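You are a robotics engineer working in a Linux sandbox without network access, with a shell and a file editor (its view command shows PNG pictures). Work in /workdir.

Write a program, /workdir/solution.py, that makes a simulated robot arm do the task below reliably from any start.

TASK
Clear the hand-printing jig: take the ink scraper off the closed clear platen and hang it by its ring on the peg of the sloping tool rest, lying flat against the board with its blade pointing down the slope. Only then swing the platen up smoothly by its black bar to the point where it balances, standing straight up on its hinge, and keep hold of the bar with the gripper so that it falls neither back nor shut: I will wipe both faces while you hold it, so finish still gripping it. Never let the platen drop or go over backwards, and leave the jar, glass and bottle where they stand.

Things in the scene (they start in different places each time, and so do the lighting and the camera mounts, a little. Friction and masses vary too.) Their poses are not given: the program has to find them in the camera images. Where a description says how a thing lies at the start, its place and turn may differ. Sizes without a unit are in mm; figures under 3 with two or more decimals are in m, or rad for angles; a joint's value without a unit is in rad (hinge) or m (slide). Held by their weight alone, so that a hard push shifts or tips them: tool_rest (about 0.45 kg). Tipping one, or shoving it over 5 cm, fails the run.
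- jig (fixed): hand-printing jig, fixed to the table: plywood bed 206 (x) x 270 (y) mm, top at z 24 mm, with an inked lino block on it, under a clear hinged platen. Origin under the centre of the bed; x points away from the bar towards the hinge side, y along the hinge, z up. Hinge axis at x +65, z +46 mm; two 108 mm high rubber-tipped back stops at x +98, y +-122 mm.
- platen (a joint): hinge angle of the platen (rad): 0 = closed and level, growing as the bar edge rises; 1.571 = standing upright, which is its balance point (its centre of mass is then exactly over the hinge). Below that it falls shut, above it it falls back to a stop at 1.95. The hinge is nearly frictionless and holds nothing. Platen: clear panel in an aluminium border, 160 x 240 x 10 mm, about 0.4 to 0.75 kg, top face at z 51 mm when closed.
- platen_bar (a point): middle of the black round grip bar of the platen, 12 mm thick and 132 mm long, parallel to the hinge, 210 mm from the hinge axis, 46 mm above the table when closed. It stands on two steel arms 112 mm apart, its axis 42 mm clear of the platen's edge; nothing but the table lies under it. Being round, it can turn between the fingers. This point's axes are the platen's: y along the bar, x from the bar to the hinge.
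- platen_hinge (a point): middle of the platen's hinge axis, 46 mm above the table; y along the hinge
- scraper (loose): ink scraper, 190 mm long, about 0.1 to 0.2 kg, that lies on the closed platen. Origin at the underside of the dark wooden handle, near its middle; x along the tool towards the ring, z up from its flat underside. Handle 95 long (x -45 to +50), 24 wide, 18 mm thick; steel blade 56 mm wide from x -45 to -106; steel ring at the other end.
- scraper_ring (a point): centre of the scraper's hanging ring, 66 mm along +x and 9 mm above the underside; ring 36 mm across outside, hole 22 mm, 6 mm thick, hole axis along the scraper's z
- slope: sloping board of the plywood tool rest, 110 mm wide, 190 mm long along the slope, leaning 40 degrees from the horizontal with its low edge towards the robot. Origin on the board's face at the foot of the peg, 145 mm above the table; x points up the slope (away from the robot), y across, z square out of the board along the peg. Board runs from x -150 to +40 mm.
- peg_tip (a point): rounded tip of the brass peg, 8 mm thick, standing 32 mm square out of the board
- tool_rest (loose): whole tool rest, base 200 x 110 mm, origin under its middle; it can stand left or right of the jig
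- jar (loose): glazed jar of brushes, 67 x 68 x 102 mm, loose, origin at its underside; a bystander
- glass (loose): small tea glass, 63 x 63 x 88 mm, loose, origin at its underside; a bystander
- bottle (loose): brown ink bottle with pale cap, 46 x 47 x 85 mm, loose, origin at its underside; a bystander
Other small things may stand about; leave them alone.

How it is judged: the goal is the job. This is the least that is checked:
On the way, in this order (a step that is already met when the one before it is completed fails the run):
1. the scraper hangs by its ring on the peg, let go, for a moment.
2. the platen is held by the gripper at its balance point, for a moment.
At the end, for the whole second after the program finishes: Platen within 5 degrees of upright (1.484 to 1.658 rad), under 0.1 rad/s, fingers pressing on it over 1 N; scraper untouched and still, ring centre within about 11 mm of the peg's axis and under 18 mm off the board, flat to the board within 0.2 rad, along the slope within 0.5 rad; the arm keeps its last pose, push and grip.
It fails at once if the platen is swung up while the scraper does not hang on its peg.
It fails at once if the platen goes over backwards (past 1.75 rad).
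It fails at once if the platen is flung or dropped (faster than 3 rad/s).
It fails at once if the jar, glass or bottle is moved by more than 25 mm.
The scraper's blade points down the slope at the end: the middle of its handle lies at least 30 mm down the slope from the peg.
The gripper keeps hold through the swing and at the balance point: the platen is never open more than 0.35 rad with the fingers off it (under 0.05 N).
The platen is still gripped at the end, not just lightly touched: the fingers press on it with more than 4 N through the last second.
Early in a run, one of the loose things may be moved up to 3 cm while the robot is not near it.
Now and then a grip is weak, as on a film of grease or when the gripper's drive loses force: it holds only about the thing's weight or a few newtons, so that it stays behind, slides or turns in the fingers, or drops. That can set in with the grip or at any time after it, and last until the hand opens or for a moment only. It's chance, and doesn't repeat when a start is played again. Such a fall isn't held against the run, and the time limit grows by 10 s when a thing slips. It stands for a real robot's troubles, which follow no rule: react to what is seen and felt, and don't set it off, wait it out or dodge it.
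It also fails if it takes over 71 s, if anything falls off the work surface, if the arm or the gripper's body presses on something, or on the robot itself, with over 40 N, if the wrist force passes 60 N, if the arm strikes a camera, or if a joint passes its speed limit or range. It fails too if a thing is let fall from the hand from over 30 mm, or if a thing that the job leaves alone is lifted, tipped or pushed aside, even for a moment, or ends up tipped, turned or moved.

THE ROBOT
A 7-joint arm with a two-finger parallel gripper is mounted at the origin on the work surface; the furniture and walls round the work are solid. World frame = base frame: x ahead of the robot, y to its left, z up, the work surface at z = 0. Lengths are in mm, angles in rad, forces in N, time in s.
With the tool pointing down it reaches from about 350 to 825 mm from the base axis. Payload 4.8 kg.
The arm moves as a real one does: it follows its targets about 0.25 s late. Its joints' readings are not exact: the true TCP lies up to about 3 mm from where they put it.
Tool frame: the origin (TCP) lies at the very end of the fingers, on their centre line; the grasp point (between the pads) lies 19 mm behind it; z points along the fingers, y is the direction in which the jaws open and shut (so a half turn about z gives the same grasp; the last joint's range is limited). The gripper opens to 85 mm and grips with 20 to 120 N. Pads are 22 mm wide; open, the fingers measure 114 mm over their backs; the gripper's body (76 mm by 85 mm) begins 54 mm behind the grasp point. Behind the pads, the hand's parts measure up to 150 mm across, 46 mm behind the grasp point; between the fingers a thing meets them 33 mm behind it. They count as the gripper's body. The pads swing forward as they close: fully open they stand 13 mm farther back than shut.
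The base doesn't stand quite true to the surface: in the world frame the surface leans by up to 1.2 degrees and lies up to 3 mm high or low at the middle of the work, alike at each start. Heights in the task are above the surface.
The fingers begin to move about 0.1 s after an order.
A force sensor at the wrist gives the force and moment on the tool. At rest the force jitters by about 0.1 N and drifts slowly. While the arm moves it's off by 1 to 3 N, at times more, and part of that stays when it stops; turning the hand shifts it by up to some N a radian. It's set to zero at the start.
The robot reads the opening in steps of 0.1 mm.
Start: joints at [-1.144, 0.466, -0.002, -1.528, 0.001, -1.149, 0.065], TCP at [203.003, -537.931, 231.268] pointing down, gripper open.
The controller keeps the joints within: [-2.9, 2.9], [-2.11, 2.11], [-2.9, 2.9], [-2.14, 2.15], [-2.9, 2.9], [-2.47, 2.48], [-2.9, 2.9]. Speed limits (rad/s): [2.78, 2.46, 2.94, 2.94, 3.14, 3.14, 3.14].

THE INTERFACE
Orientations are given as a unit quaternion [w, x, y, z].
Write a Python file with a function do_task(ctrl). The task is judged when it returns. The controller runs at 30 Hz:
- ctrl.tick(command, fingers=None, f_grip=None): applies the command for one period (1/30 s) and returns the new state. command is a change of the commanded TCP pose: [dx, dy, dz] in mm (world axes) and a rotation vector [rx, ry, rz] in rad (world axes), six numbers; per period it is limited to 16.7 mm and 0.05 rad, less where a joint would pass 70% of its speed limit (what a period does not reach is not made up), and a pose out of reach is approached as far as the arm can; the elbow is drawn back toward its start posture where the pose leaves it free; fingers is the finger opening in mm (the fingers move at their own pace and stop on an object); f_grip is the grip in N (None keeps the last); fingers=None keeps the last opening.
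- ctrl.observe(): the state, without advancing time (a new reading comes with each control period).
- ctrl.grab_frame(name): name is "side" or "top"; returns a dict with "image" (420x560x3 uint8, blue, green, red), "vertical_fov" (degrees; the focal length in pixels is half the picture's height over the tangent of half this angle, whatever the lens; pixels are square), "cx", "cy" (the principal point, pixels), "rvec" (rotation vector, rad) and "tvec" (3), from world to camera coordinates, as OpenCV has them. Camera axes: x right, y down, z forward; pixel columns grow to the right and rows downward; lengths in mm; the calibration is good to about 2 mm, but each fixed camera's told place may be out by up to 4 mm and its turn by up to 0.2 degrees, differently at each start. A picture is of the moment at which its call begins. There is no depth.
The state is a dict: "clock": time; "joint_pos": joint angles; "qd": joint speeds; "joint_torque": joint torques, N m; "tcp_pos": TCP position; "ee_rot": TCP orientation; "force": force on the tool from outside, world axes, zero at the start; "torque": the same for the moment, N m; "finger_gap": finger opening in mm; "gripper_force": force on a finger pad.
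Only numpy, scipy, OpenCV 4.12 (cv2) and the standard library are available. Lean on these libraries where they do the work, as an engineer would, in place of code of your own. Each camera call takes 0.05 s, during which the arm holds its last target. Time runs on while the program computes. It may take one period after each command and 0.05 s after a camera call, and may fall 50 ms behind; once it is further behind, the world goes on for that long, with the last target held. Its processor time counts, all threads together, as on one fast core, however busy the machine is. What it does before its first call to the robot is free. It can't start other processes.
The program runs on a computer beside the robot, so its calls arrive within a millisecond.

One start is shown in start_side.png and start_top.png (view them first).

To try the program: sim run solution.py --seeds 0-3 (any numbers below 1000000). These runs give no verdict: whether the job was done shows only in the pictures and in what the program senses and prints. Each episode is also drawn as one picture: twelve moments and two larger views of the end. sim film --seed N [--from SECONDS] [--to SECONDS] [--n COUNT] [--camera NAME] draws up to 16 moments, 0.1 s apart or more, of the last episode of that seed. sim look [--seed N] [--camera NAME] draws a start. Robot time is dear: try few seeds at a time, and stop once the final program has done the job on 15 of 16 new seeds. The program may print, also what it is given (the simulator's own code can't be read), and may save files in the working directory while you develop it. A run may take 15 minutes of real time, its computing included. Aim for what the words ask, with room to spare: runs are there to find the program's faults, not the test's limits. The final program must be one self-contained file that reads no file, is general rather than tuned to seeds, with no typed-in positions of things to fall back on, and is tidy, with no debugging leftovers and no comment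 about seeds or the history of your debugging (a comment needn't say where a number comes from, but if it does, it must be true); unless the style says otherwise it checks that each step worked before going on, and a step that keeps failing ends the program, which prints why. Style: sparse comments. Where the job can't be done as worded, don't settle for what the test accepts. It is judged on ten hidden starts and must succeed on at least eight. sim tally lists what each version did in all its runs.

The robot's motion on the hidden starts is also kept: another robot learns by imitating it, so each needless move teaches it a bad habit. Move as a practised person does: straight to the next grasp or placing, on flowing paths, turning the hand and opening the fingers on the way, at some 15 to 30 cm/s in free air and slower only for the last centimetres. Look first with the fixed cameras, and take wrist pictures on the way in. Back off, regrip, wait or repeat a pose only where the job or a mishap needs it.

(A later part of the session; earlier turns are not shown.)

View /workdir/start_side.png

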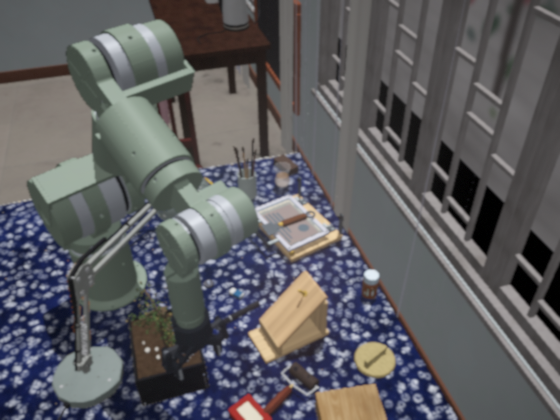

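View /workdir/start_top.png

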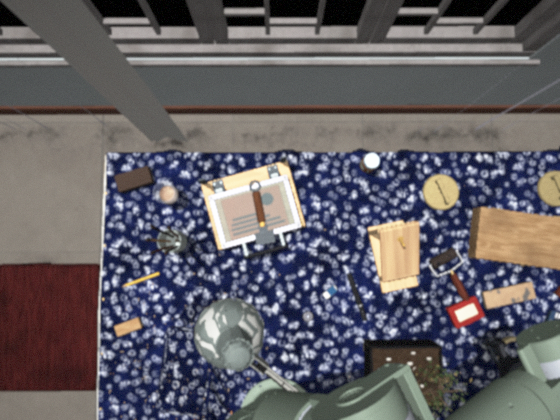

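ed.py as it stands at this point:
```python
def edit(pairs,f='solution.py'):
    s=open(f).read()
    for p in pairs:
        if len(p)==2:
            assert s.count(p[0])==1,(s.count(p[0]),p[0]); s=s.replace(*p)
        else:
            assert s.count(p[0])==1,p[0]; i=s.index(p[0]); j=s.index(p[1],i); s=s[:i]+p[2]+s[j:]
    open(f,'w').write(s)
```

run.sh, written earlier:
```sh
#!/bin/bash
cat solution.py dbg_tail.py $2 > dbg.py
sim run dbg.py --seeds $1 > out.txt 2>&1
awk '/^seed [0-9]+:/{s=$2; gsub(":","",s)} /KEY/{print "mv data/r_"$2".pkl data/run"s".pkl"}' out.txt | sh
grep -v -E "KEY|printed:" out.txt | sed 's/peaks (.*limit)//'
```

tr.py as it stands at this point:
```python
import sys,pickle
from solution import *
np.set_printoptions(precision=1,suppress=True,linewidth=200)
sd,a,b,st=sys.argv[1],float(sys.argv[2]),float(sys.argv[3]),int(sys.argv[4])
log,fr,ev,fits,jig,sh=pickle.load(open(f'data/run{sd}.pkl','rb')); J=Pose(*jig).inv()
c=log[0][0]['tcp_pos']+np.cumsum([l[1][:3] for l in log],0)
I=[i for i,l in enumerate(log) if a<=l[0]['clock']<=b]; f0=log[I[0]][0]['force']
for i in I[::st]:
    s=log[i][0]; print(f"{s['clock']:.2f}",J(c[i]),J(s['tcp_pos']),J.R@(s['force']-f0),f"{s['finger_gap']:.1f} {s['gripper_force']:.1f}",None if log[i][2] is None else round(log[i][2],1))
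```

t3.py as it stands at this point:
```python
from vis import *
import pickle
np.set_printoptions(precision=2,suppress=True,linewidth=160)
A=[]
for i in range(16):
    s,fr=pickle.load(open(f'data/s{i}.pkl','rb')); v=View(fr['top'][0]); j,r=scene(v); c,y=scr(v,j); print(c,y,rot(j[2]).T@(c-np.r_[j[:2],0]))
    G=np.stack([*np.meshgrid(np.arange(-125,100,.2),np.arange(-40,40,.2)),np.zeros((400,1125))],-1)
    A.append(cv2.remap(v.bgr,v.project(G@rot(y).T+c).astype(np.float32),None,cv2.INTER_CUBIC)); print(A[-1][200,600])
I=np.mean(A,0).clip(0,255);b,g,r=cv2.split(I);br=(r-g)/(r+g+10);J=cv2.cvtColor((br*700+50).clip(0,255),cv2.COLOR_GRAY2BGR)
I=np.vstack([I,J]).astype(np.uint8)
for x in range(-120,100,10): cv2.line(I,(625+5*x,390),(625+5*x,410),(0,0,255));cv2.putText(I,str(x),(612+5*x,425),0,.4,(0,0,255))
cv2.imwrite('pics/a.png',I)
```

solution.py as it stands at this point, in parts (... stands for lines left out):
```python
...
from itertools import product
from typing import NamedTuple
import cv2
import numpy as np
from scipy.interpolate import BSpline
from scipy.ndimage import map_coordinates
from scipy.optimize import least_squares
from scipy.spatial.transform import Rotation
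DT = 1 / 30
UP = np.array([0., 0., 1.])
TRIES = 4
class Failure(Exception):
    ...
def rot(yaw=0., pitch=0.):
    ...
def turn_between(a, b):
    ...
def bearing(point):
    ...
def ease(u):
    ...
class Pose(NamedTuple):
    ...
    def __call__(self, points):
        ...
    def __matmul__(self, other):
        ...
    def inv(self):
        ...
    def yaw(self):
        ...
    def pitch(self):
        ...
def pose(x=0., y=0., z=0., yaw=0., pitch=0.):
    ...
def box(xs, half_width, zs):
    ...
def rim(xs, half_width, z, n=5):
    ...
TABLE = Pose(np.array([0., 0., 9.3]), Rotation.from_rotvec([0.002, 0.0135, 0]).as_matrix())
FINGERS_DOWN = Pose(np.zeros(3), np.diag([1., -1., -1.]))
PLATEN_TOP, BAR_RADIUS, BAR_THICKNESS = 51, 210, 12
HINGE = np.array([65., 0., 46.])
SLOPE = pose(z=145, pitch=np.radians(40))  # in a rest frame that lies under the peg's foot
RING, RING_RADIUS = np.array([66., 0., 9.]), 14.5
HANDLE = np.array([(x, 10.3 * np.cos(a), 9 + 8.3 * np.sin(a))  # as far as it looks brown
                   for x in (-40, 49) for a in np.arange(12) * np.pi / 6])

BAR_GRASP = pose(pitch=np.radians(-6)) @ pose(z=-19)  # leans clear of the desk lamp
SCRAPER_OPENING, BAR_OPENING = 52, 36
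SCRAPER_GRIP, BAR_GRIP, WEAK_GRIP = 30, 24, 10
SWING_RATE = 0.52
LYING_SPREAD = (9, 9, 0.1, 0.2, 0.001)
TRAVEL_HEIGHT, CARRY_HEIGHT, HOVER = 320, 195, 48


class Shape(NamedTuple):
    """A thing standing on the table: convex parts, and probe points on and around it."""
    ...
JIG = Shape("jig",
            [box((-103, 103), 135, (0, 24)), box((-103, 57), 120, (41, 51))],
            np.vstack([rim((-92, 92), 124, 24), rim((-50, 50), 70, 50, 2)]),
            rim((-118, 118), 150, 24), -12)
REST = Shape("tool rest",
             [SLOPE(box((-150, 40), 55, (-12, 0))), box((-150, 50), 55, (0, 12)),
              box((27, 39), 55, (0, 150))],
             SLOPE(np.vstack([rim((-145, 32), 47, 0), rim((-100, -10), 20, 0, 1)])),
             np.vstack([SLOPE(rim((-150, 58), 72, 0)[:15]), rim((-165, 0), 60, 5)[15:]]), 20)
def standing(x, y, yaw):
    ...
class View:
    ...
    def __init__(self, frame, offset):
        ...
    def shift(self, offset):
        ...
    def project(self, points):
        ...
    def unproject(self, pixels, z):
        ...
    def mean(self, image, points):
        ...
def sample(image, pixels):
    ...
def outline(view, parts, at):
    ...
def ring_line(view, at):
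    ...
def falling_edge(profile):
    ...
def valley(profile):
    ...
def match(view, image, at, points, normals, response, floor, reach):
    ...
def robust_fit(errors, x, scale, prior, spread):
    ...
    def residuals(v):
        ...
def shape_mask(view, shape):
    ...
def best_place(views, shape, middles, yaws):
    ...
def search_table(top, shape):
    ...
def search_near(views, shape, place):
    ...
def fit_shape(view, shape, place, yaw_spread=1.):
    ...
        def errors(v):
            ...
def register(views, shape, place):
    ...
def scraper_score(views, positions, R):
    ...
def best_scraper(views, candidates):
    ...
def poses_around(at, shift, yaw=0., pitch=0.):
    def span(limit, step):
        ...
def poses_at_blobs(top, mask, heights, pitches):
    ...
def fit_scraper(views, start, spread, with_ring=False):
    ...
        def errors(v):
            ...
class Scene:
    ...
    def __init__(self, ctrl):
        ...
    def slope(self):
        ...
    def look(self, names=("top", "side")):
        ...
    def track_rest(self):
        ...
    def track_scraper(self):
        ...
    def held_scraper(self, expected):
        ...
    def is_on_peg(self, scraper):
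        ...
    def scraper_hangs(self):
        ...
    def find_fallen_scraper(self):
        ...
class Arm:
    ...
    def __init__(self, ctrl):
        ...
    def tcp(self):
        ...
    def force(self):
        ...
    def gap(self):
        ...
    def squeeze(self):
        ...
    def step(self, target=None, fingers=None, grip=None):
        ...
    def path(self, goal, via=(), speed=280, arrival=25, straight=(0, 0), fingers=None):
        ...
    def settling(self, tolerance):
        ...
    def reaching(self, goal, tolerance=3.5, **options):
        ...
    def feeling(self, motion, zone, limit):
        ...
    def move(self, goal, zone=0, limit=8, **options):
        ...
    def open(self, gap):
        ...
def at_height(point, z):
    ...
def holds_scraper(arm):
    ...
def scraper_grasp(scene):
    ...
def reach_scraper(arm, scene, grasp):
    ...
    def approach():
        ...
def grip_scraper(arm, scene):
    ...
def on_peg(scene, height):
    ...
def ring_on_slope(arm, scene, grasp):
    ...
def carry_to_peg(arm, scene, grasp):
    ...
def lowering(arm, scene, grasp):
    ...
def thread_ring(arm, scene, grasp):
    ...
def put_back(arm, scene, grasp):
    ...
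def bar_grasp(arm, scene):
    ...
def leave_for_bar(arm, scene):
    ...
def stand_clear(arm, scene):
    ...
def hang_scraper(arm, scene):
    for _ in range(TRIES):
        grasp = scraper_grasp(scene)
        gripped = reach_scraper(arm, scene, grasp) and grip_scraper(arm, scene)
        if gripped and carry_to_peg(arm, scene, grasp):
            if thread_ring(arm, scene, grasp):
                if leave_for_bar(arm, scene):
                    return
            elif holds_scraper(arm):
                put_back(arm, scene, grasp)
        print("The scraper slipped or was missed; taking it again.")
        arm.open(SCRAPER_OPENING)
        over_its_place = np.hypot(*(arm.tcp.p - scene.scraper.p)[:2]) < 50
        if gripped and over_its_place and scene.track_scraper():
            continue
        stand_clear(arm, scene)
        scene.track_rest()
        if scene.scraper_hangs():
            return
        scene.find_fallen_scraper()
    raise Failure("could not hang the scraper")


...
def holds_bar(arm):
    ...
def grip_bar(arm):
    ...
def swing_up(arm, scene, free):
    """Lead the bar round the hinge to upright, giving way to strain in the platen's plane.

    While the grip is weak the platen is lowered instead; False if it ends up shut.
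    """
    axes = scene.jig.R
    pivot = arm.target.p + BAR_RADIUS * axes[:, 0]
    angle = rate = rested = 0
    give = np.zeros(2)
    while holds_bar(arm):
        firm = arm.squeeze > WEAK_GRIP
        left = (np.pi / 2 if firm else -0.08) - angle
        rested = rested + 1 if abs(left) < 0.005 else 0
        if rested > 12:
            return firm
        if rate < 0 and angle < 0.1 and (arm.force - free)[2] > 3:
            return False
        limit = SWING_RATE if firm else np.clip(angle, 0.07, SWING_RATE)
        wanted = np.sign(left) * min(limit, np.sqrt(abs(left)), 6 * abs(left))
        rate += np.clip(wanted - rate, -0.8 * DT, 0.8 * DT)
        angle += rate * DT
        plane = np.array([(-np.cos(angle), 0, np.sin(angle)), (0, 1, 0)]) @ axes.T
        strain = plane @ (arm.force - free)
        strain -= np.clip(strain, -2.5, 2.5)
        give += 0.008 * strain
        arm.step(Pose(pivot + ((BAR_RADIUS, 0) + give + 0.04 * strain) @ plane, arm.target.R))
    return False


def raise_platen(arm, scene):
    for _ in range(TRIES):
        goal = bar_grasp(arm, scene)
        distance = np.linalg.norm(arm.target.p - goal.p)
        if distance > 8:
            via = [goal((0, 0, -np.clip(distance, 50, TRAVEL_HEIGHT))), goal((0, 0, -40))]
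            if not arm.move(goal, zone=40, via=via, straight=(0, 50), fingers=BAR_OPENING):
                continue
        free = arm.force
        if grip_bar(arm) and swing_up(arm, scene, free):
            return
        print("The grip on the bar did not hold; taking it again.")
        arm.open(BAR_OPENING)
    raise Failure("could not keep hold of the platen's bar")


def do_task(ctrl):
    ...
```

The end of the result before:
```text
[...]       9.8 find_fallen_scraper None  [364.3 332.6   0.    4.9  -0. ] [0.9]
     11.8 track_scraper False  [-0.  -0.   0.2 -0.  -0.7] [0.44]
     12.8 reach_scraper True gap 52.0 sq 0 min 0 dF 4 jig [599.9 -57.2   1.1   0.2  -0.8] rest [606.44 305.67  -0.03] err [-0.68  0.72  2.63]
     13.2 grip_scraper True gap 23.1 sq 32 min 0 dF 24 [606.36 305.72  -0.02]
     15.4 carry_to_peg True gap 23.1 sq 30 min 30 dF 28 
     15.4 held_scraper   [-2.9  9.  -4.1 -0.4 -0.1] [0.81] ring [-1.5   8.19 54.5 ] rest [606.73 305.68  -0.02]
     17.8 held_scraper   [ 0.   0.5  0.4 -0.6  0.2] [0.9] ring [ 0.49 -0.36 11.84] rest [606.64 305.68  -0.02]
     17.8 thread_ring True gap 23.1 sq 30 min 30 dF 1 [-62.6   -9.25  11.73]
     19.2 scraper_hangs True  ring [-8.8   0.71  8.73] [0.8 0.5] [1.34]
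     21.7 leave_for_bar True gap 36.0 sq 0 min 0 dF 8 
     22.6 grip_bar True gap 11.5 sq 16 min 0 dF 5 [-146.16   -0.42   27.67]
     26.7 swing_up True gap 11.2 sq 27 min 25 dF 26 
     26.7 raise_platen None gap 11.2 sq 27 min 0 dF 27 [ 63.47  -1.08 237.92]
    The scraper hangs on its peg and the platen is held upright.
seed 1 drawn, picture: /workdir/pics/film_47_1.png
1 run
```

```bash
cd /workdir; cat > pl.py <<'E'
import sys,pickle
from solution import *
rows=[]
for sd in sys.argv[1:]:
    log,fr,ev,fits,jig,sh=pickle.load(open(f'data/run{sd}.pkl','rb')); J=Pose(*jig).inv()
    a=[e for e in ev if e[0]=='grip_bar'][0][1]; c=J(log[0][0]['tcp_pos']+np.cumsum([l[1][:3] for l in log],0))[a:]
    L=[l[0] for l in log[a:]]; F=(np.array([s['force'] for s in L])-L[0]['force'])@J.R.T; P=J([s['tcp_pos'] for s in L])
    b=[e for e in ev if e[0]=='grip_bar'][0][2]-a; piv=P[b]+(210,0,0)
    d=P-piv; r=np.hypot(d[:,0],d[:,2]); sp=d*(1,0,1)/r[:,None]; rc=np.hypot(*(c-piv)[:,::2].T)
    im=np.full((300,1900,3),255,np.uint8)
    for y in range(-40,41,20): cv2.line(im,(0,150-3*y),(1900,150-3*y),(200,200,200))
    qd=np.array([s['qd'] for s in L])
    for y,col in(((F*sp).sum(1),(0,0,255)),(F[:,1],(0,160,0)),((rc-210)*4,(255,0,0)),((r-210)*4,(255,200,0)),(qd[:,1]*200,(0,0,0)),(np.arctan2(sp[:,2],-sp[:,0])*25,(200,0,200))):
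        cv2.polylines(im,[np.c_[np.arange(len(y))*4,150-3*y].astype(np.int32)],False,col,1,cv2.LINE_AA)
    cv2.putText(im,sd,(5,20),0,.7,(0,0,0)); rows.append(im if len(L)>200 else im[:,:633]); print(sd,np.linalg.norm(F[:b+8],axis=1).max().round(),np.linalg.norm(F[b+8:],axis=1).max().round())
S=[r for r in rows if r.shape[1]<700]
while len(S)%3: S.append(0*S[0])
cv2.imwrite('pics/a.png',np.vstack([r[:,:1899] for r in rows if r.shape[1]>700]+[np.hstack(S[i:i+3]) for i in range(0,len(S),3)]))
E
python3 pl.py 2 4 0 5 12 14 17 13 15 16
```

View /workdir/pics/a.png

```text
2 31.0 64.0
4 23.0 49.0
0 19.0 35.0
5 22.0 27.0
12 12.0 28.0
14 7.0 32.0
17 22.0 28.0
13 7.0 24.0
15 5.0 27.0
16 20.0 22.0
```

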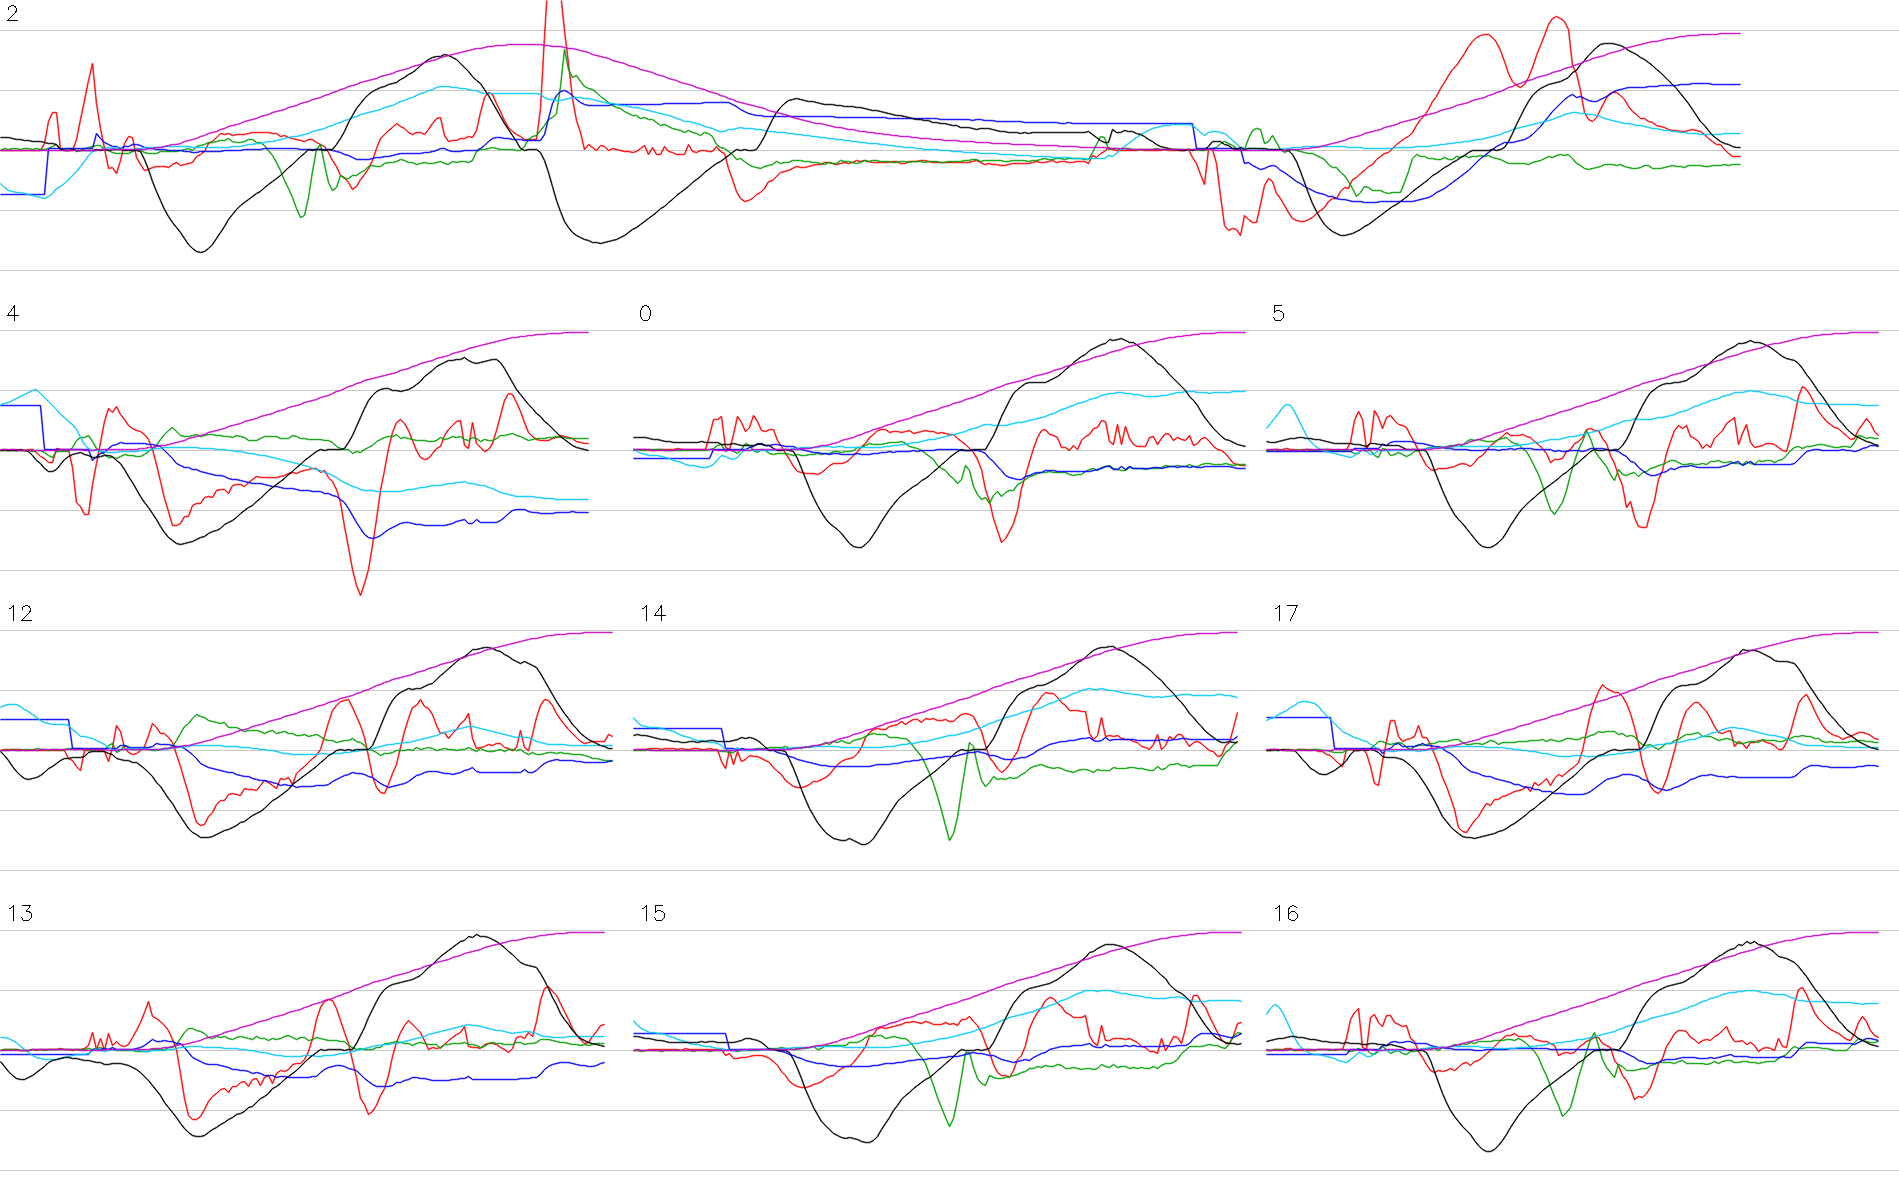

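```bash
cd /workdir; cat > p5.py <<'E'
from ed import edit
edit([
("= 30, 24, 10","= 30, 20, 9"),
("SWING_RATE = 0.52","SWING_RATE = 0.47"),
("    pivot = arm.target.p + BAR","    while holds_bar",'''    lead = (arm.tcp.p - arm.target.p) @ axes[:, 0]
    pivot = arm.target.p + (BAR_RADIUS + lead) * axes[:, 0]
    angle = rate = rested = 0
    give, recent = np.array([lead, 0]), np.zeros(2)
'''),
("        rate += np.clip(wanted - rate, -0.8 * DT, 0.8 * DT)\n",'''        restarting = angle > 0.2 and abs(rate) < 0.1 and rate * (wanted - rate) >= 0
        change = (0.12 if restarting else 0.8) * DT  # joints stick as they reverse
        rate += np.clip(wanted - rate, -change, change)
'''),
("        arm.step(Pose(pivot + ((BAR_RADIUS, 0) + give + 0.04 * strain) @ plane, arm.target.R))\n",
'''        recent += 0.25 * (strain - recent)
        reach = (BAR_RADIUS, 0) + give + 0.05 * strain + 0.06 * (strain - recent)
        arm.step(Pose(pivot + reach @ plane, arm.target.R))
'''),
])
E
python3 p5.py; F='^seed.*: |wrist|grip_bar|swing|raise|Stop|slip'; ./run.sh 2 inj.py | grep -E "$F"; for s in 4 0 14; do ./run.sh $s | grep -E "$F"; done; python3 pl.py 2 4 0 14
```

View /workdir/pics/a.png

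```text
seed 2: ran (30.45 s)
  : {'wrist_N': 45.95, 'joint_speed': 0.4}
     14.8 grip_bar True gap 11.3 sq 24 min 0 dF 30 [-150.55   -0.44   27.97]
     23.4 swing_up False gap 11.3 sq 21 min 20 dF 32 
     24.6 grip_bar True gap 11.3 sq 25 min 0 dF 38 [-150.78    0.08   28.35]
     29.1 swing_up True gap 11.3 sq 22 min 22 dF 50 
     29.1 raise_platen None gap 11.3 sq 22 min 0 dF 55 [ 55.14   1.44 240.09]
seed 2 drawn, picture: /workdir/pics/film_48_2.png
seed 4: ran (20.0 s, 0.05 s of it while the program computed)
  : {'wrist_N': 35.89, 'joint_speed': 0.41}
     14.2 grip_bar True gap 11.3 sq 25 min 0 dF 26 [-143.43   -0.82   26.72]
     18.6 swing_up True gap 11.3 sq 24 min 23 dF 49 
     18.6 raise_platen None gap 11.3 sq 24 min 0 dF 38 [ 65.77   0.7  236.15]
seed 4 drawn, picture: /workdir/pics/film_49_4.png
seed 0: ran (21.72 s)
  : {'wrist_N': 22.83, 'joint_speed': 0.26}
     15.9 grip_bar True gap 11.3 sq 24 min 0 dF 18 [-147.69   -0.47   27.66]
     20.3 swing_up True gap 11.3 sq 21 min 20 dF 34 
     20.3 raise_platen None gap 11.3 sq 21 min 0 dF 23 [ 62.5    0.16 242.87]
seed 0 drawn, picture: /workdir/pics/film_50_0.png
seed 14: ran (19.83 s, 0.05 s of it while the program computed)
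  : {'wrist_N': 25.61, 'joint_speed': 0.36}
     14.0 grip_bar True gap 11.5 sq 16 min 0 dF 7 [-145.15   -0.29   27.76]
     18.4 swing_up True gap 11.3 sq 21 min 19 dF 28 
     18.4 raise_platen None gap 11.3 sq 21 min 0 dF 27 [ 64.4   -0.33 241.74]
seed 14 drawn, picture: /workdir/pics/film_51_14.png
2 30.0 55.0
4 26.0 38.0
0 18.0 23.0
14 7.0 27.0
```

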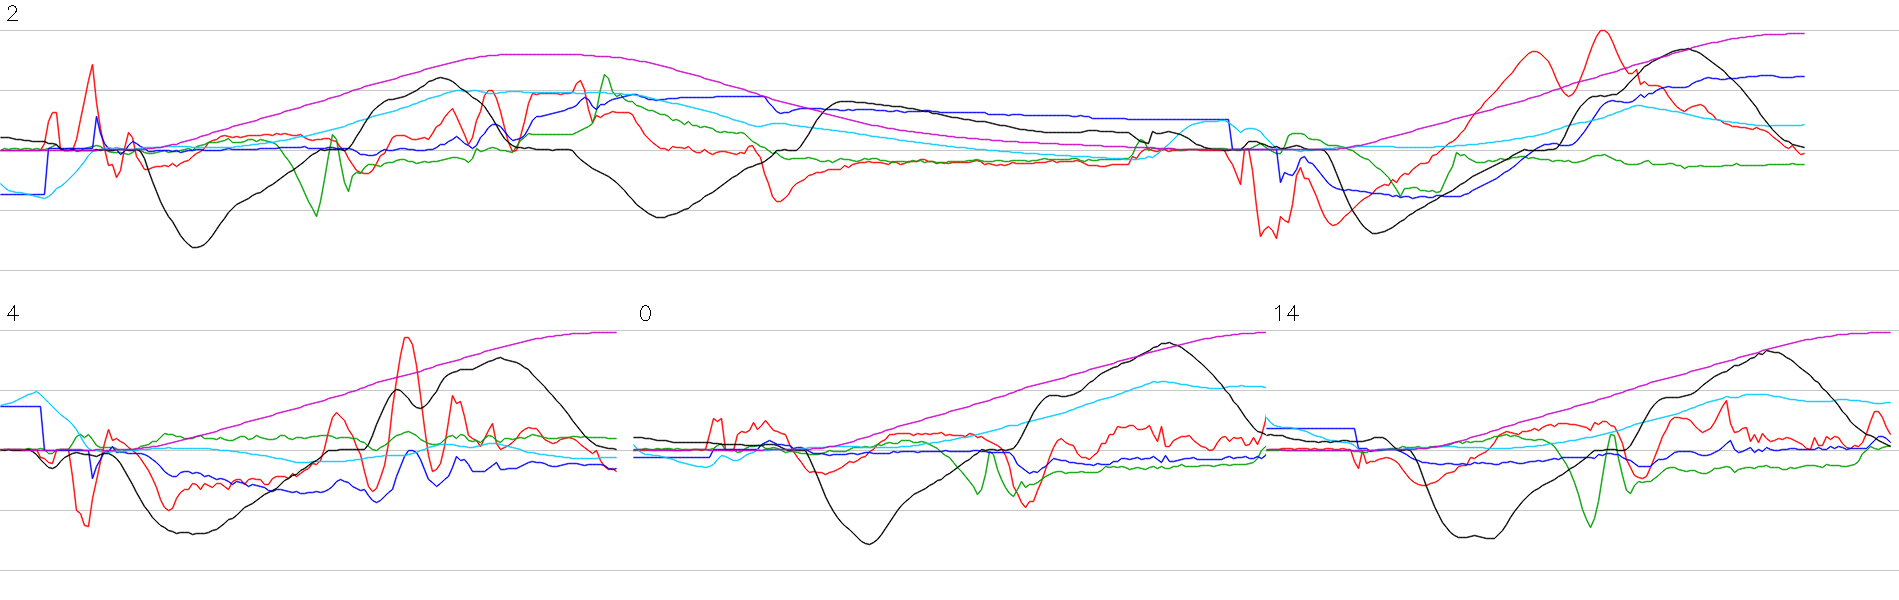

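```bash
cd /workdir; cat > p6.py <<'E'
from ed import edit
edit([
("give += 0.008 * strain","give += 0.006 * strain"),
("0.05 * strain + 0.06 * (strain - recent)","0.045 * strain + 0.03 * (strain - recent)"),
("    for _ in range(TRIES):\n        goal = bar_grasp","    for attempt in range(TRIES):\n        goal = bar_grasp"),
("        if distance > 8:","        if attempt or distance > 1:"),
])
E
python3 p6.py; F='^seed [0-9]*: |wrist|False|raise|Stop|slip|Error|Trace'; ./run.sh 2 inj.py | grep -E "$F"; ./run.sh 4 | grep -E "$F";  ./run.sh 100-107 | grep -E "$F|held_s|hangs True|swing" | cut -c1-105
```

```bash
cd /workdir; sed -n '/^class Scene/,$p' solution.py; awk 'length>115' solution.py; python3 -m pyflakes solution.py 2>&1 | head
```

```text
seed 2: ran (31.62 s)
  : {'wrist_N': 47.1, 'joint_speed': 0.4}
     23.5 swing_up False gap 11.3 sq 22 min 20 dF 27 
     30.2 raise_platen None gap 11.3 sq 24 min 0 dF 55 [ 58.4    0.93 235.76]
seed 4: ran (19.92 s)
  : {'wrist_N': 27.78, 'joint_speed': 0.41}
     18.5 raise_platen None gap 11.3 sq 26 min 0 dF 29 [ 65.81   0.72 234.09]
seed 100: ran (21.72 s, 0.07 s of it while the program computed)
  : {'wrist_N': 21.75, 'joint_speed': 0.29}
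      8.3 held_scraper   [-7.7 -3.6 -1.2 -0.1 -0.6] [0.85] ring [-8.58 -3.31 58.5 ] rest [ 610.3  -313.72
     10.5 held_scraper   [-0.1 -0.4 -0.9  0.3  0.1] [0.83] ring [-0.05  0.37 10.12] rest [ 610.25 -313.71
     11.9 scraper_hangs True  ring [-7.79 -0.9   9.38] [-1.8  0.4] [1.4]
     20.3 swing_up True gap 11.3 sq 21 min 21 dF 30 
     20.3 raise_platen None gap 11.3 sq 21 min 0 dF 25 [ 63.43  -0.31 240.89]
seed 101: ran (23.57 s, 0.05 s of it while the program computed)
  : {'wrist_N': 23.47, 'joint_speed': 0.5}
      5.4 carry_to_peg False gap 12.0 sq 0 min 0 dF 6 
    The scraper slipped or was missed; taking it again.
     10.7 held_scraper   [-1.7  0.6 -4.6  0.3 -0.3] [0.96] ring [-1.31  2.6  54.2 ] rest [ 469.99 -346.28
     12.5 held_scraper   [ 0.6  0.2 -1.1  0.1  0.4] [0.93] ring [ 0.71  0.27 10.86] rest [ 469.88 -346.14
     14.2 scraper_hangs True  ring [-9.43  0.22  8.86] [0.2 0.6] [1.18]
     22.2 swing_up True gap 11.3 sq 20 min 20 dF 31 
     22.2 raise_platen None gap 11.3 sq 20 min 0 dF 24 [ 61.47   0.57 242.96]
seed 102: ran (19.97 s, 0.05 s of it while the program computed)
  : {'wrist_N': 21.02, 'joint_speed': 0.45}
      7.5 held_scraper   [-1.7  8.7 -3.2 -0.7  0.2] [0.69] ring [ 1.84  2.01 54.04] rest [585.12 320.33  
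      9.3 held_scraper   [ 0.2 -0.2 -0.7 -0.2  0.2] [0.7] ring [ 0.66 -1.42 10.49] rest [584.99 320.3   -
     11.0 scraper_hangs True  ring [-10.29  -1.7    8.02] [ 2.2 -0.6] [0.87]
     18.6 swing_up True gap 11.3 sq 24 min 23 dF 25 
     18.6 raise_platen None gap 11.3 sq 24 min 0 dF 22 [ 61.6   -1.01 238.76]
seed 103: ran (25.47 s, 0.05 s of it while the program computed)
  : {'wrist_N': 31.05, 'joint_speed': 0.63}
      8.5 held_scraper   [14.5 12.  -0.  -0.6 -0.2] [0.67] ring [12.85 11.9  55.05] rest [493.72 250.88  
     11.0 held_scraper   [-27.4   1.2  -4.2  -0.3   0.5] [0.92] ring [-28.9    0.39   7.12] rest [494.85 
     14.4 held_scraper   [ 1.3 -0.2 -0.2  0.   0.7] [0.89] ring [ 0.59 -0.68 11.25] rest [495.01 251.3   
     16.1 scraper_hangs True  ring [-7.11  0.8  11.45] [3.7 1.8] [1.16]
     24.1 swing_up True gap 11.3 sq 24 min 23 dF 29 
     24.1 raise_platen None gap 11.3 sq 24 min 0 dF 33 [ 63.53   0.33 234.77]
seed 104: ran (19.98 s)
  : {'wrist_N': 19.0, 'joint_speed': 0.49}
      7.5 held_scraper   [ 3.6  1.9  1.6  0.5 -0.6] [1.02] ring [ 5.49  2.58 59.17] rest [ 572.64 -254.51
      9.8 held_scraper   [ 0.3 -0.2 -0.8  0.5 -0.2] [0.98] ring [ 0.69  0.3  10.58] rest [ 572.72 -254.5 
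     11.3 scraper_hangs True  ring [-8.34 -0.66  8.59] [-0.7  0.3] [1.43]
     18.6 swing_up True gap 11.3 sq 22 min 21 dF 27 
     18.6 raise_platen None gap 11.3 sq 22 min 0 dF 21 [ 65.22   0.4  240.15]
seed 105: ran (20.52 s)
  : {'wrist_N': 32.4, 'joint_speed': 0.4}
      7.5 held_scraper   [ 8.6 12.1 -1.6 -1.7 -0.5] [0.88] ring [ 8.56  6.5  54.85] rest [589.63 364.45  
      9.9 held_scraper   [-0.7  0.6 -1.9 -0.7  0.4] [0.98] ring [-0.46 -0.96  9.72] rest [589.54 364.46  
     11.4 scraper_hangs True  ring [-8.73 -2.08  8.89] [-0.4  1.7] [1.4]
     19.1 swing_up True gap 11.2 sq 23 min 23 dF 34 
     19.1 raise_platen None gap 11.2 sq 23 min 0 dF 35 [ 59.16   0.15 237.91]
seed 106: ran (24.05 s)
  : {'wrist_N': 21.61, 'joint_speed': 0.36}
      5.3 carry_to_peg False gap 15.9 sq 0 min 0 dF 2 
    The scraper slipped or was missed; taking it again.
     10.3 held_scraper   [ 3.1  0.5 -0.4  0.5 -0.2] [0.89] ring [ 5.27  1.82 57.25] rest [ 570.58 -375.18
     12.6 held_scraper   [ 0.1 -0.6 -1.4  0.2  0.2] [0.82] ring [ 0.7  -0.08  9.92] rest [ 570.48 -375.21
     14.1 scraper_hangs True  ring [-7.4   0.38  9.21] [0.2 0.3] [1.35]
     22.6 swing_up True gap 11.3 sq 23 min 21 dF 30 
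     22.6 raise_platen None gap 11.3 sq 23 min 0 dF 24 [ 64.85   0.46 240.74]
seed 107: ran (20.52 s)
  : {'wrist_N': 21.15, 'joint_speed': 0.26}
      7.1 held_scraper   [ 2.1  0.1 -3.1  0.3 -0.2] [0.91] ring [ 1.97  0.44 57.04] rest [ 631.58 -342.59
      9.2 held_scraper   [ 0.4 -0.2 -0.3  0.5  0.1] [0.88] ring [ 0.86  0.62 10.95] rest [ 631.49 -342.71
     10.7 scraper_hangs True  ring [-8.    0.82  9.45] [0.1 1. ] [1.37]
     19.1 swing_up True gap 11.3 sq 21 min 21 dF 27 
     19.1 raise_platen None gap 11.3 sq 21 min 0 dF 21 [ 62.42  -0.19 242.26]
```

```text
class Scene:
    """What the fixed cameras tell about the jig, the tool rest and the scraper."""

    def __init__(self, ctrl):
        self.ctrl = ctrl
        self.offsets = {"top": np.zeros(2), "side": np.zeros(2)}
        top, side = views = self.look()
        self.jig = standing(*register(views, JIG, search_table(top, JIG)))
        self.rest, share = fit_shape(top, REST, search_table(top, REST))
        if share < 0.4:
            raise Failure("cannot see the tool rest")
        on_jig = np.zeros(top.warm.shape, np.uint8)
        cv2.fillConvexPoly(on_jig, top.project(self.jig(rim((-120, 120), 150, 60, 1))).astype(np.int32), 1)
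        brown = top.handle > 0.7
        self.clutter = cv2.dilate((brown & (on_jig == 0)).astype(np.uint8), np.ones((3, 3))) > 0
        level = self.jig((0, 0, PLATEN_TOP))[2]
        found, score = best_scraper([top], poses_at_blobs(top, brown & (on_jig > 0), [level], [0]))
        if score < 0.6:
            raise Failure("cannot see the scraper on the platen")
        x, y, _ = TABLE.inv()(found.p)
        self.scraper = fit_scraper([top], TABLE @ pose(x, y, PLATEN_TOP, found.yaw), LYING_SPREAD)
        side.shift(fit_scraper([side], self.scraper, LYING_SPREAD).p - self.scraper.p)
        self.offsets = {"top": top.offset, "side": side.offset}
        self.top_camera = top.camera.inv().p

    @property
    def slope(self):
        return standing(*self.rest) @ SLOPE

    def look(self, names=("top", "side")):
        return [View(self.ctrl.grab_frame(name), self.offsets[name]) for name in names]

    def track_rest(self):
        """Follow the rest in whichever picture the arm hides it least."""
        views = self.look()
        rough = search_near(views, REST, self.rest)
        place, share = max((fit_shape(view, REST, rough) for view in views), key=lambda fit: fit[1])
        if share > 0.35:
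            self.rest = place

    def track_scraper(self):
        """Follow the lying scraper with the side camera, which sees under the hand; False if unseen."""
        views = self.look(["side"])
        found, score = best_scraper(views, poses_around(self.scraper, (40, 40, 0), yaw=0.35))
        if score < 0.7:
            return False
        found = fit_scraper(views, found, LYING_SPREAD)
        change = self.scraper.inv() @ found
        if np.linalg.norm(change.p) > 6 or abs(change.yaw) > 0.12:
            self.scraper = found
        return True

    def held_scraper(self, expected):
        """Measure the rest and the scraper above it in the same pictures, so camera errors cancel."""
        views = self.look()
        self.rest = register(views, REST, self.rest)
        found, score = best_scraper(views, poses_around(expected, (35, 5, 10), pitch=0.9))
        if score < 0.3:
            return None
        found = fit_scraper(views, found, (6, 6, 6, 0.01, 0.15), with_ring=True)
        if abs((expected.inv() @ found).pitch) < 0.08:
            unturned = Pose(found(RING) - expected.R @ RING, expected.R)
            found = fit_scraper(views, unturned, (6, 6, 6, 0.01, 0.01), with_ring=True)
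        return found

    def is_on_peg(self, scraper):
        on_board = self.slope.inv() @ scraper
        ring = on_board(RING)  # beside the peg it would be 22 mm or more off its axis
        return np.hypot(*ring[:2]) < 15 and ring[2] < 20 and abs(on_board.pitch) < 0.2

    def scraper_hangs(self):
        views = self.look()
        self.rest = register(views, REST, self.rest)
        found, score = best_scraper(views, poses_around(self.slope @ pose(-73), (25, 25, 0), yaw=0.45))
        return score > 0.4 and self.is_on_peg(fit_scraper(views, found, (6, 6, 3, 0.1, 0.05), with_ring=True))

    def find_fallen_scraper(self):
        views = self.look()
        mask = (views[0].handle > 0.7) & ~self.clutter
        found, score = best_scraper(views, poses_at_blobs(views[0], mask, range(0, 140, 5), np.arange(-8, 9) / 9))
        if score < 0.5:
            raise Failure("the scraper is lost from sight")
        found = TABLE.inv() @ fit_scraper(views, found, (6, 6, 6, 0.2, 0.15))
        x, y, _ = (self.jig.inv() @ TABLE @ found).p
        level = PLATEN_TOP if -103 < x < 57 and abs(y) < 120 else 0
        if found.p[2] < level + 4 and abs(found.pitch) < 0.15:
            self.scraper = TABLE @ pose(*found.p[:2], level, found.yaw)
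        else:  # propped on something, so its height is less sure: aim high
            self.scraper = TABLE @ found @ pose(z=2)


# ---------------------------------------------------------------- motion

class Arm:
    """Keeps track of the commanded pose and moves it along smooth paths."""

    def __init__(self, ctrl):
        self.ctrl = ctrl
        self.state = ctrl.observe()
        self.target = self.tcp

    @property
    def tcp(self):
        R = Rotation.from_quat(self.state["ee_rot"], scalar_first=True).as_matrix()
        return Pose(np.array(self.state["tcp_pos"]), R)

    @property
    def force(self):
        return np.array(self.state["force"])

    @property
    def gap(self):
        return self.state["finger_gap"]

    @property
    def squeeze(self):
        return self.state["gripper_force"]

    def step(self, target=None, fingers=None, grip=None):
        target = target or self.target
        command = np.r_[target.p - self.target.p, turn_between(self.target.R, target.R)]
        self.state = self.ctrl.tick(command, fingers=fingers, f_grip=grip)
        self.target = target

    def path(self, goal, via=(), speed=280, arrival=25, straight=(0, 0), fingers=None):
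        """Move along a spline shaped by via, yielding the distance left after each period.

        The hand does not turn on the first and last lengths given by straight.
        """
        start = self.target
        points = np.array([start.p, *via, goal.p])
        degree = min(2, len(points) - 1)
        knots = np.r_[[0] * degree, np.linspace(0, 1, len(points) - degree + 1), [1] * degree]
        curve, u = BSpline(knots, points, degree), np.linspace(0, 1, 200)
        lengths = np.r_[0, np.cumsum(np.linalg.norm(np.diff(curve(u), axis=0), axis=1) + 1e-3)]
        total = lengths[-1]
        turn = turn_between(start.R, goal.R)
        first, last = np.minimum(straight, total / 4)
        turning = total - first - last
        speed = min(speed, 0.8 * turning / (np.linalg.norm(turn) + 1e-6))
        done = v = 0
        while done < total:
            left = total - done
            v = min(speed, v + 500 * DT, arrival + 3 * left, np.sqrt(arrival ** 2 + 800 * left))
            done = min(total, done + v * DT)
            R = Rotation.from_rotvec(turn * ease((done - first) / turning)).as_matrix() @ start.R
            self.step(Pose(curve(np.interp(done, lengths, u)), R), fingers)
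            yield total - done

    def settling(self, tolerance):
        """Hold the target, yielding 0 each period, until the hand has caught up with it."""
        for _ in range(20):
            before = self.tcp.p
            self.step()
            yield 0
            if (np.linalg.norm(self.tcp.p - self.target.p) < tolerance
                    and np.linalg.norm(self.tcp.p - before) < 0.5):
                return

    def reaching(self, goal, tolerance=3.5, **options):
        yield from self.path(goal, **options)
        yield from self.settling(tolerance)
        miss = np.linalg.norm(self.tcp.p - goal.p), np.linalg.norm(turn_between(self.tcp.R, goal.R))
        if miss[0] > tolerance + 2 or miss[1] > 0.05:  # the controller cut some steps short
            self.target = self.tcp
            yield from self.path(goal, speed=60)
            yield from self.settling(tolerance)

    def feeling(self, motion, zone, limit):
        """Pass a motion on; on a push over limit in its last zone mm, recoil and yield None."""
        free = self.force
        for left in motion:
            push = self.force - free
            if left < zone and np.linalg.norm(push) > limit:
                back = self.tcp.p + 3 * push / np.linalg.norm(push) - self.target.p
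                parts = int(np.linalg.norm(back) // 12) + 1
                for _ in range(parts):
                    self.step(pose(*back / parts) @ self.target)
                yield None
                return
            free = free + (0.05 if left < zone else 0.3) * push
            yield left

    def move(self, goal, zone=0, limit=8, **options):
        """Go to goal; False if the hand met something in the last zone mm."""
        return None not in self.feeling(self.reaching(goal, **options), zone, limit)

    def open(self, gap):
        for _ in range(15):
            self.step(fingers=gap)
            if self.gap > gap - 8:
                return


# ---------------------------------------------------------------- the scraper

def at_height(point, z):
    return np.r_[point[:2], z]


def holds_scraper(arm):
    return 16 < arm.gap < 29


def scraper_grasp(scene):
    """The hand's pose on the scraper, leaning toward the ring.

    At the board the hand then tilts just enough for the top camera to see the ring
    past the wrist; the full 40 degrees would straighten the wrist into its singularity.
    """
    sight = scene.top_camera - scene.slope.p
    lean = np.clip(np.radians(19) + sight[0] / sight[2], 0.2, 0.4)
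    return pose(z=2.7 + 11 * np.sin(lean), pitch=-lean) @ FINGERS_DOWN


def reach_scraper(arm, scene, grasp):
    """Bring the open fingers round the handle; False if they meet something on the way."""
    def approach():
        here, goal = arm.target.p, scene.scraper @ grasp
        away = at_height(here - goal.p, 0)
        distance = np.linalg.norm(away)
        if distance > 250:  # over the brushes in the jar
            via = [at_height(here - 0.3 * away, TRAVEL_HEIGHT),
                   at_height(goal.p + 150 * away / distance, TRAVEL_HEIGHT),
                   goal.p + 200 * UP, goal.p + 60 * UP]
        else:
            via = [at_height(goal.p, max(here[2], goal.p[2] + 50)), goal.p + 40 * UP]
        motion = arm.reaching(goal, via=via, straight=(0, 50), fingers=SCRAPER_OPENING)
        return arm.feeling(motion, 30, 8)

    motion = approach()
    for left in motion:
        if left is None:
            return False
        if left < 70:
            break
    aimed_at = scene.scraper
    scene.track_scraper()
    if scene.scraper is not aimed_at:
        motion = approach()
    return None not in motion


def grip_scraper(arm, scene):
    for _ in range(2):
        arm.step(fingers=0, grip=SCRAPER_GRIP)
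        scene.track_rest()
        for _ in range(15):
            arm.step()
            if arm.squeeze > 1.5 * WEAK_GRIP:
                return holds_scraper(arm)
        arm.open(SCRAPER_OPENING)
    return False


def on_peg(scene, height):
    """Scraper pose parallel to the board, with the ring on the peg's axis."""
    return scene.slope @ pose(-RING[0], 0, height)


def ring_on_slope(arm, scene, grasp):
    return (scene.slope.inv() @ arm.tcp @ grasp.inv())(RING)


def carry_to_peg(arm, scene, grasp):
    over = at_height((on_peg(scene, HOVER + 25) @ grasp).p, CARRY_HEIGHT)
    lifted = at_height(arm.target.p, CARRY_HEIGHT)
    via = [arm.target.p + 90 * scene.scraper.R[:, 2], (lifted + over) / 2 + 15 * UP, over]
    motion = arm.reaching(on_peg(scene, HOVER) @ grasp, 5, via=via, straight=(40, 20))
    return all(holds_scraper(arm) for _ in motion)


def lowering(arm, scene, grasp):
    """Go down the peg's axis, slowing while joint friction has the ring off the peg's tip."""
    height, trim = HOVER - 8, np.zeros(2)
    for left in arm.path(on_peg(scene, height) @ grasp, speed=60):
        yield height + left
    while height > 1:
        ring = ring_on_slope(arm, scene, grasp)
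        speed = min(45, 10 + 3 * height) if ring[2] < 30 else np.clip(50 - 10 * np.hypot(*ring[:2]), 6, 30)
        height -= speed * DT
        trim -= 0.015 * ring[:2]
        arm.step(on_peg(scene, height) @ pose(*trim) @ grasp)
        yield height
    yield from arm.settling(4)


def thread_ring(arm, scene, grasp):
    """Lower the ring over the peg; False if the scraper has dropped or turned too far in the fingers."""
    for _ in range(TRIES + 1):
        held = scene.held_scraper(arm.tcp @ grasp.inv())
        if held is None or not holds_scraper(arm):
            return False
        if scene.is_on_peg(held):
            return True
        grasp = held.inv() @ arm.tcp
        if not -0.7 < (grasp @ FINGERS_DOWN).pitch < -0.05:
            return False
        short = HOVER + RING[2] - ring_on_slope(arm, scene, grasp)[2]
        if short > 15:
            arm.move(pose(*short * scene.slope.R[:, 2]) @ arm.target, speed=100, tolerance=8)
        if not all(holds_scraper(arm) for _ in arm.feeling(lowering(arm, scene, grasp), 38, 3.5)):
            return False
    raise Failure("the ring will not go over the peg")


def put_back(arm, scene, grasp):
    """Lay a badly held scraper on the platen, which presses it level."""
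    goal = scene.jig @ pose(-15, 0, PLATEN_TOP + 2) @ grasp
    over = at_height(goal.p, CARRY_HEIGHT + 25)
    arm.move(pose(z=100) @ goal, via=[at_height(arm.target((0, 0, -60)), over[2]), over], tolerance=30)
    arm.move(goal, zone=100, limit=12, speed=60)


def bar_grasp(arm, scene):
    """The grasp on the closed platen's bar that needs the smaller turn of the wrist."""
    bar = scene.jig @ pose(*HINGE - (BAR_RADIUS, 0, 0)) @ BAR_GRASP
    carried = rot(bearing(bar.p) - bearing(arm.target.p)) @ arm.target.R
    return min((bar @ pose(yaw=yaw) @ FINGERS_DOWN for yaw in (-np.pi / 2, np.pi / 2)),
               key=lambda grasp: np.linalg.norm(turn_between(carried, grasp.R)))


def leave_for_bar(arm, scene):
    """Let go and head for the bar; stops and returns False if the scraper is not seen hanging."""
    arm.open(BAR_OPENING + 4)
    goal = bar_grasp(arm, scene)
    backed = arm.target((0, 0, -90))
    via = [backed, at_height((backed + goal.p) / 2, CARRY_HEIGHT), goal((0, 0, -140)), goal((0, 0, -60))]
    motion = arm.feeling(arm.reaching(goal, via=via, straight=(45, 50), fingers=BAR_OPENING), 40, 8)
    for _ in motion:
        if np.linalg.norm(arm.tcp.p - scene.slope.p) > 150:
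            break
    if not scene.scraper_hangs():
        return False
    for _ in motion:
        pass
    return True


def stand_clear(arm, scene):
    """Take the hand up and to the side, out of both cameras' view of where it was."""
    here = arm.target.p
    aside = bearing(here) + 0.65
    goal = pose(yaw=aside) @ pose(560, 0, TRAVEL_HEIGHT, scene.jig.yaw - aside) @ FINGERS_DOWN
    arm.move(goal, via=[at_height(here, TRAVEL_HEIGHT + 30), at_height((here + goal.p) / 2, TRAVEL_HEIGHT)],
             straight=(50, 0), tolerance=30)


def hang_scraper(arm, scene):
    for _ in range(TRIES):
        grasp = scraper_grasp(scene)
        gripped = reach_scraper(arm, scene, grasp) and grip_scraper(arm, scene)
        if gripped and carry_to_peg(arm, scene, grasp):
            if thread_ring(arm, scene, grasp):
                if leave_for_bar(arm, scene):
                    return
            elif holds_scraper(arm):
                put_back(arm, scene, grasp)
        print("The scraper slipped or was missed; taking it again.")
        arm.open(SCRAPER_OPENING)
        over_its_place = np.hypot(*(arm.tcp.p - scene.scraper.p)[:2]) < 50
        if gripped and over_its_place and scene.track_scraper():
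            continue
        stand_clear(arm, scene)
        scene.track_rest()
        if scene.scraper_hangs():
            return
        scene.find_fallen_scraper()
    raise Failure("could not hang the scraper")


# ---------------------------------------------------------------- the platen

def holds_bar(arm):
    return arm.gap > BAR_THICKNESS / 2


def grip_bar(arm):
    """Close gently on the bar, giving way to whichever finger meets it first."""
    across = arm.target.R[:, 1]
    free = arm.force
    for gap in np.r_[29, 27.5, 26, 24.5, 23:6:-0.7]:
        arm.step(fingers=gap, grip=BAR_GRIP)
        push = (arm.force - free) @ across
        if abs(push) > 1.5 or arm.squeeze > 2:
            play = max(0, arm.gap - BAR_THICKNESS) / 2
            shift = (arm.tcp.p - arm.target.p) @ across + np.sign(push) * play
            centred = pose(*shift * across) @ arm.target
            pause = np.linspace(arm.gap, BAR_THICKNESS, 8) if play > 1 else [0]
            for opening in pause:
                arm.step(centred, fingers=opening)
            break
    for _ in range(15):
        arm.step(fingers=0)
        if arm.squeeze > 1.5 * WEAK_GRIP and arm.gap < BAR_THICKNESS + 2:
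            return holds_bar(arm)
    return False


def swing_up(arm, scene, free):
    """Lead the bar round the hinge to upright, giving way to strain in the platen's plane.

    While the grip is weak the platen is lowered instead; False if it ends up shut.
    """
    axes = scene.jig.R
    lead = (arm.tcp.p - arm.target.p) @ axes[:, 0]
    pivot = arm.target.p + (BAR_RADIUS + lead) * axes[:, 0]
    angle = rate = rested = 0
    give, recent = np.array([lead, 0]), np.zeros(2)
    while holds_bar(arm):
        firm = arm.squeeze > WEAK_GRIP
        left = (np.pi / 2 if firm else -0.08) - angle
        rested = rested + 1 if abs(left) < 0.005 else 0
        if rested > 12:
            return firm
        if rate < 0 and angle < 0.1 and (arm.force - free)[2] > 3:
            return False
        limit = SWING_RATE if firm else np.clip(angle, 0.07, SWING_RATE)
        wanted = np.sign(left) * min(limit, np.sqrt(abs(left)), 6 * abs(left))
        restarting = angle > 0.2 and abs(rate) < 0.1 and rate * (wanted - rate) >= 0
        change = (0.12 if restarting else 0.8) * DT  # joints stick as they reverse
        rate += np.clip(wanted - rate, -change, change)
        angle += rate * DT
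        plane = np.array([(-np.cos(angle), 0, np.sin(angle)), (0, 1, 0)]) @ axes.T
        strain = plane @ (arm.force - free)
        strain -= np.clip(strain, -2.5, 2.5)
        give += 0.006 * strain
        recent += 0.25 * (strain - recent)
        reach = (BAR_RADIUS, 0) + give + 0.045 * strain + 0.03 * (strain - recent)
        arm.step(Pose(pivot + reach @ plane, arm.target.R))
    return False


def raise_platen(arm, scene):
    for attempt in range(TRIES):
        goal = bar_grasp(arm, scene)
        distance = np.linalg.norm(arm.target.p - goal.p)
        if attempt or distance > 1:
            via = [goal((0, 0, -np.clip(distance, 50, TRAVEL_HEIGHT))), goal((0, 0, -40))]
            if not arm.move(goal, zone=40, via=via, straight=(0, 50), fingers=BAR_OPENING):
                continue
        free = arm.force
        if grip_bar(arm) and swing_up(arm, scene, free):
            return
        print("The grip on the bar did not hold; taking it again.")
        arm.open(BAR_OPENING)
    raise Failure("could not keep hold of the platen's bar")


def do_task(ctrl):
    try:
        scene = Scene(ctrl)
        arm = Arm(ctrl)
        hang_scraper(arm, scene)
        raise_platen(arm, scene)
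        print("The scraper hangs on its peg and the platen is held upright.")
    except Failure as reason:
        print(f"Stopped: {reason}.")
```

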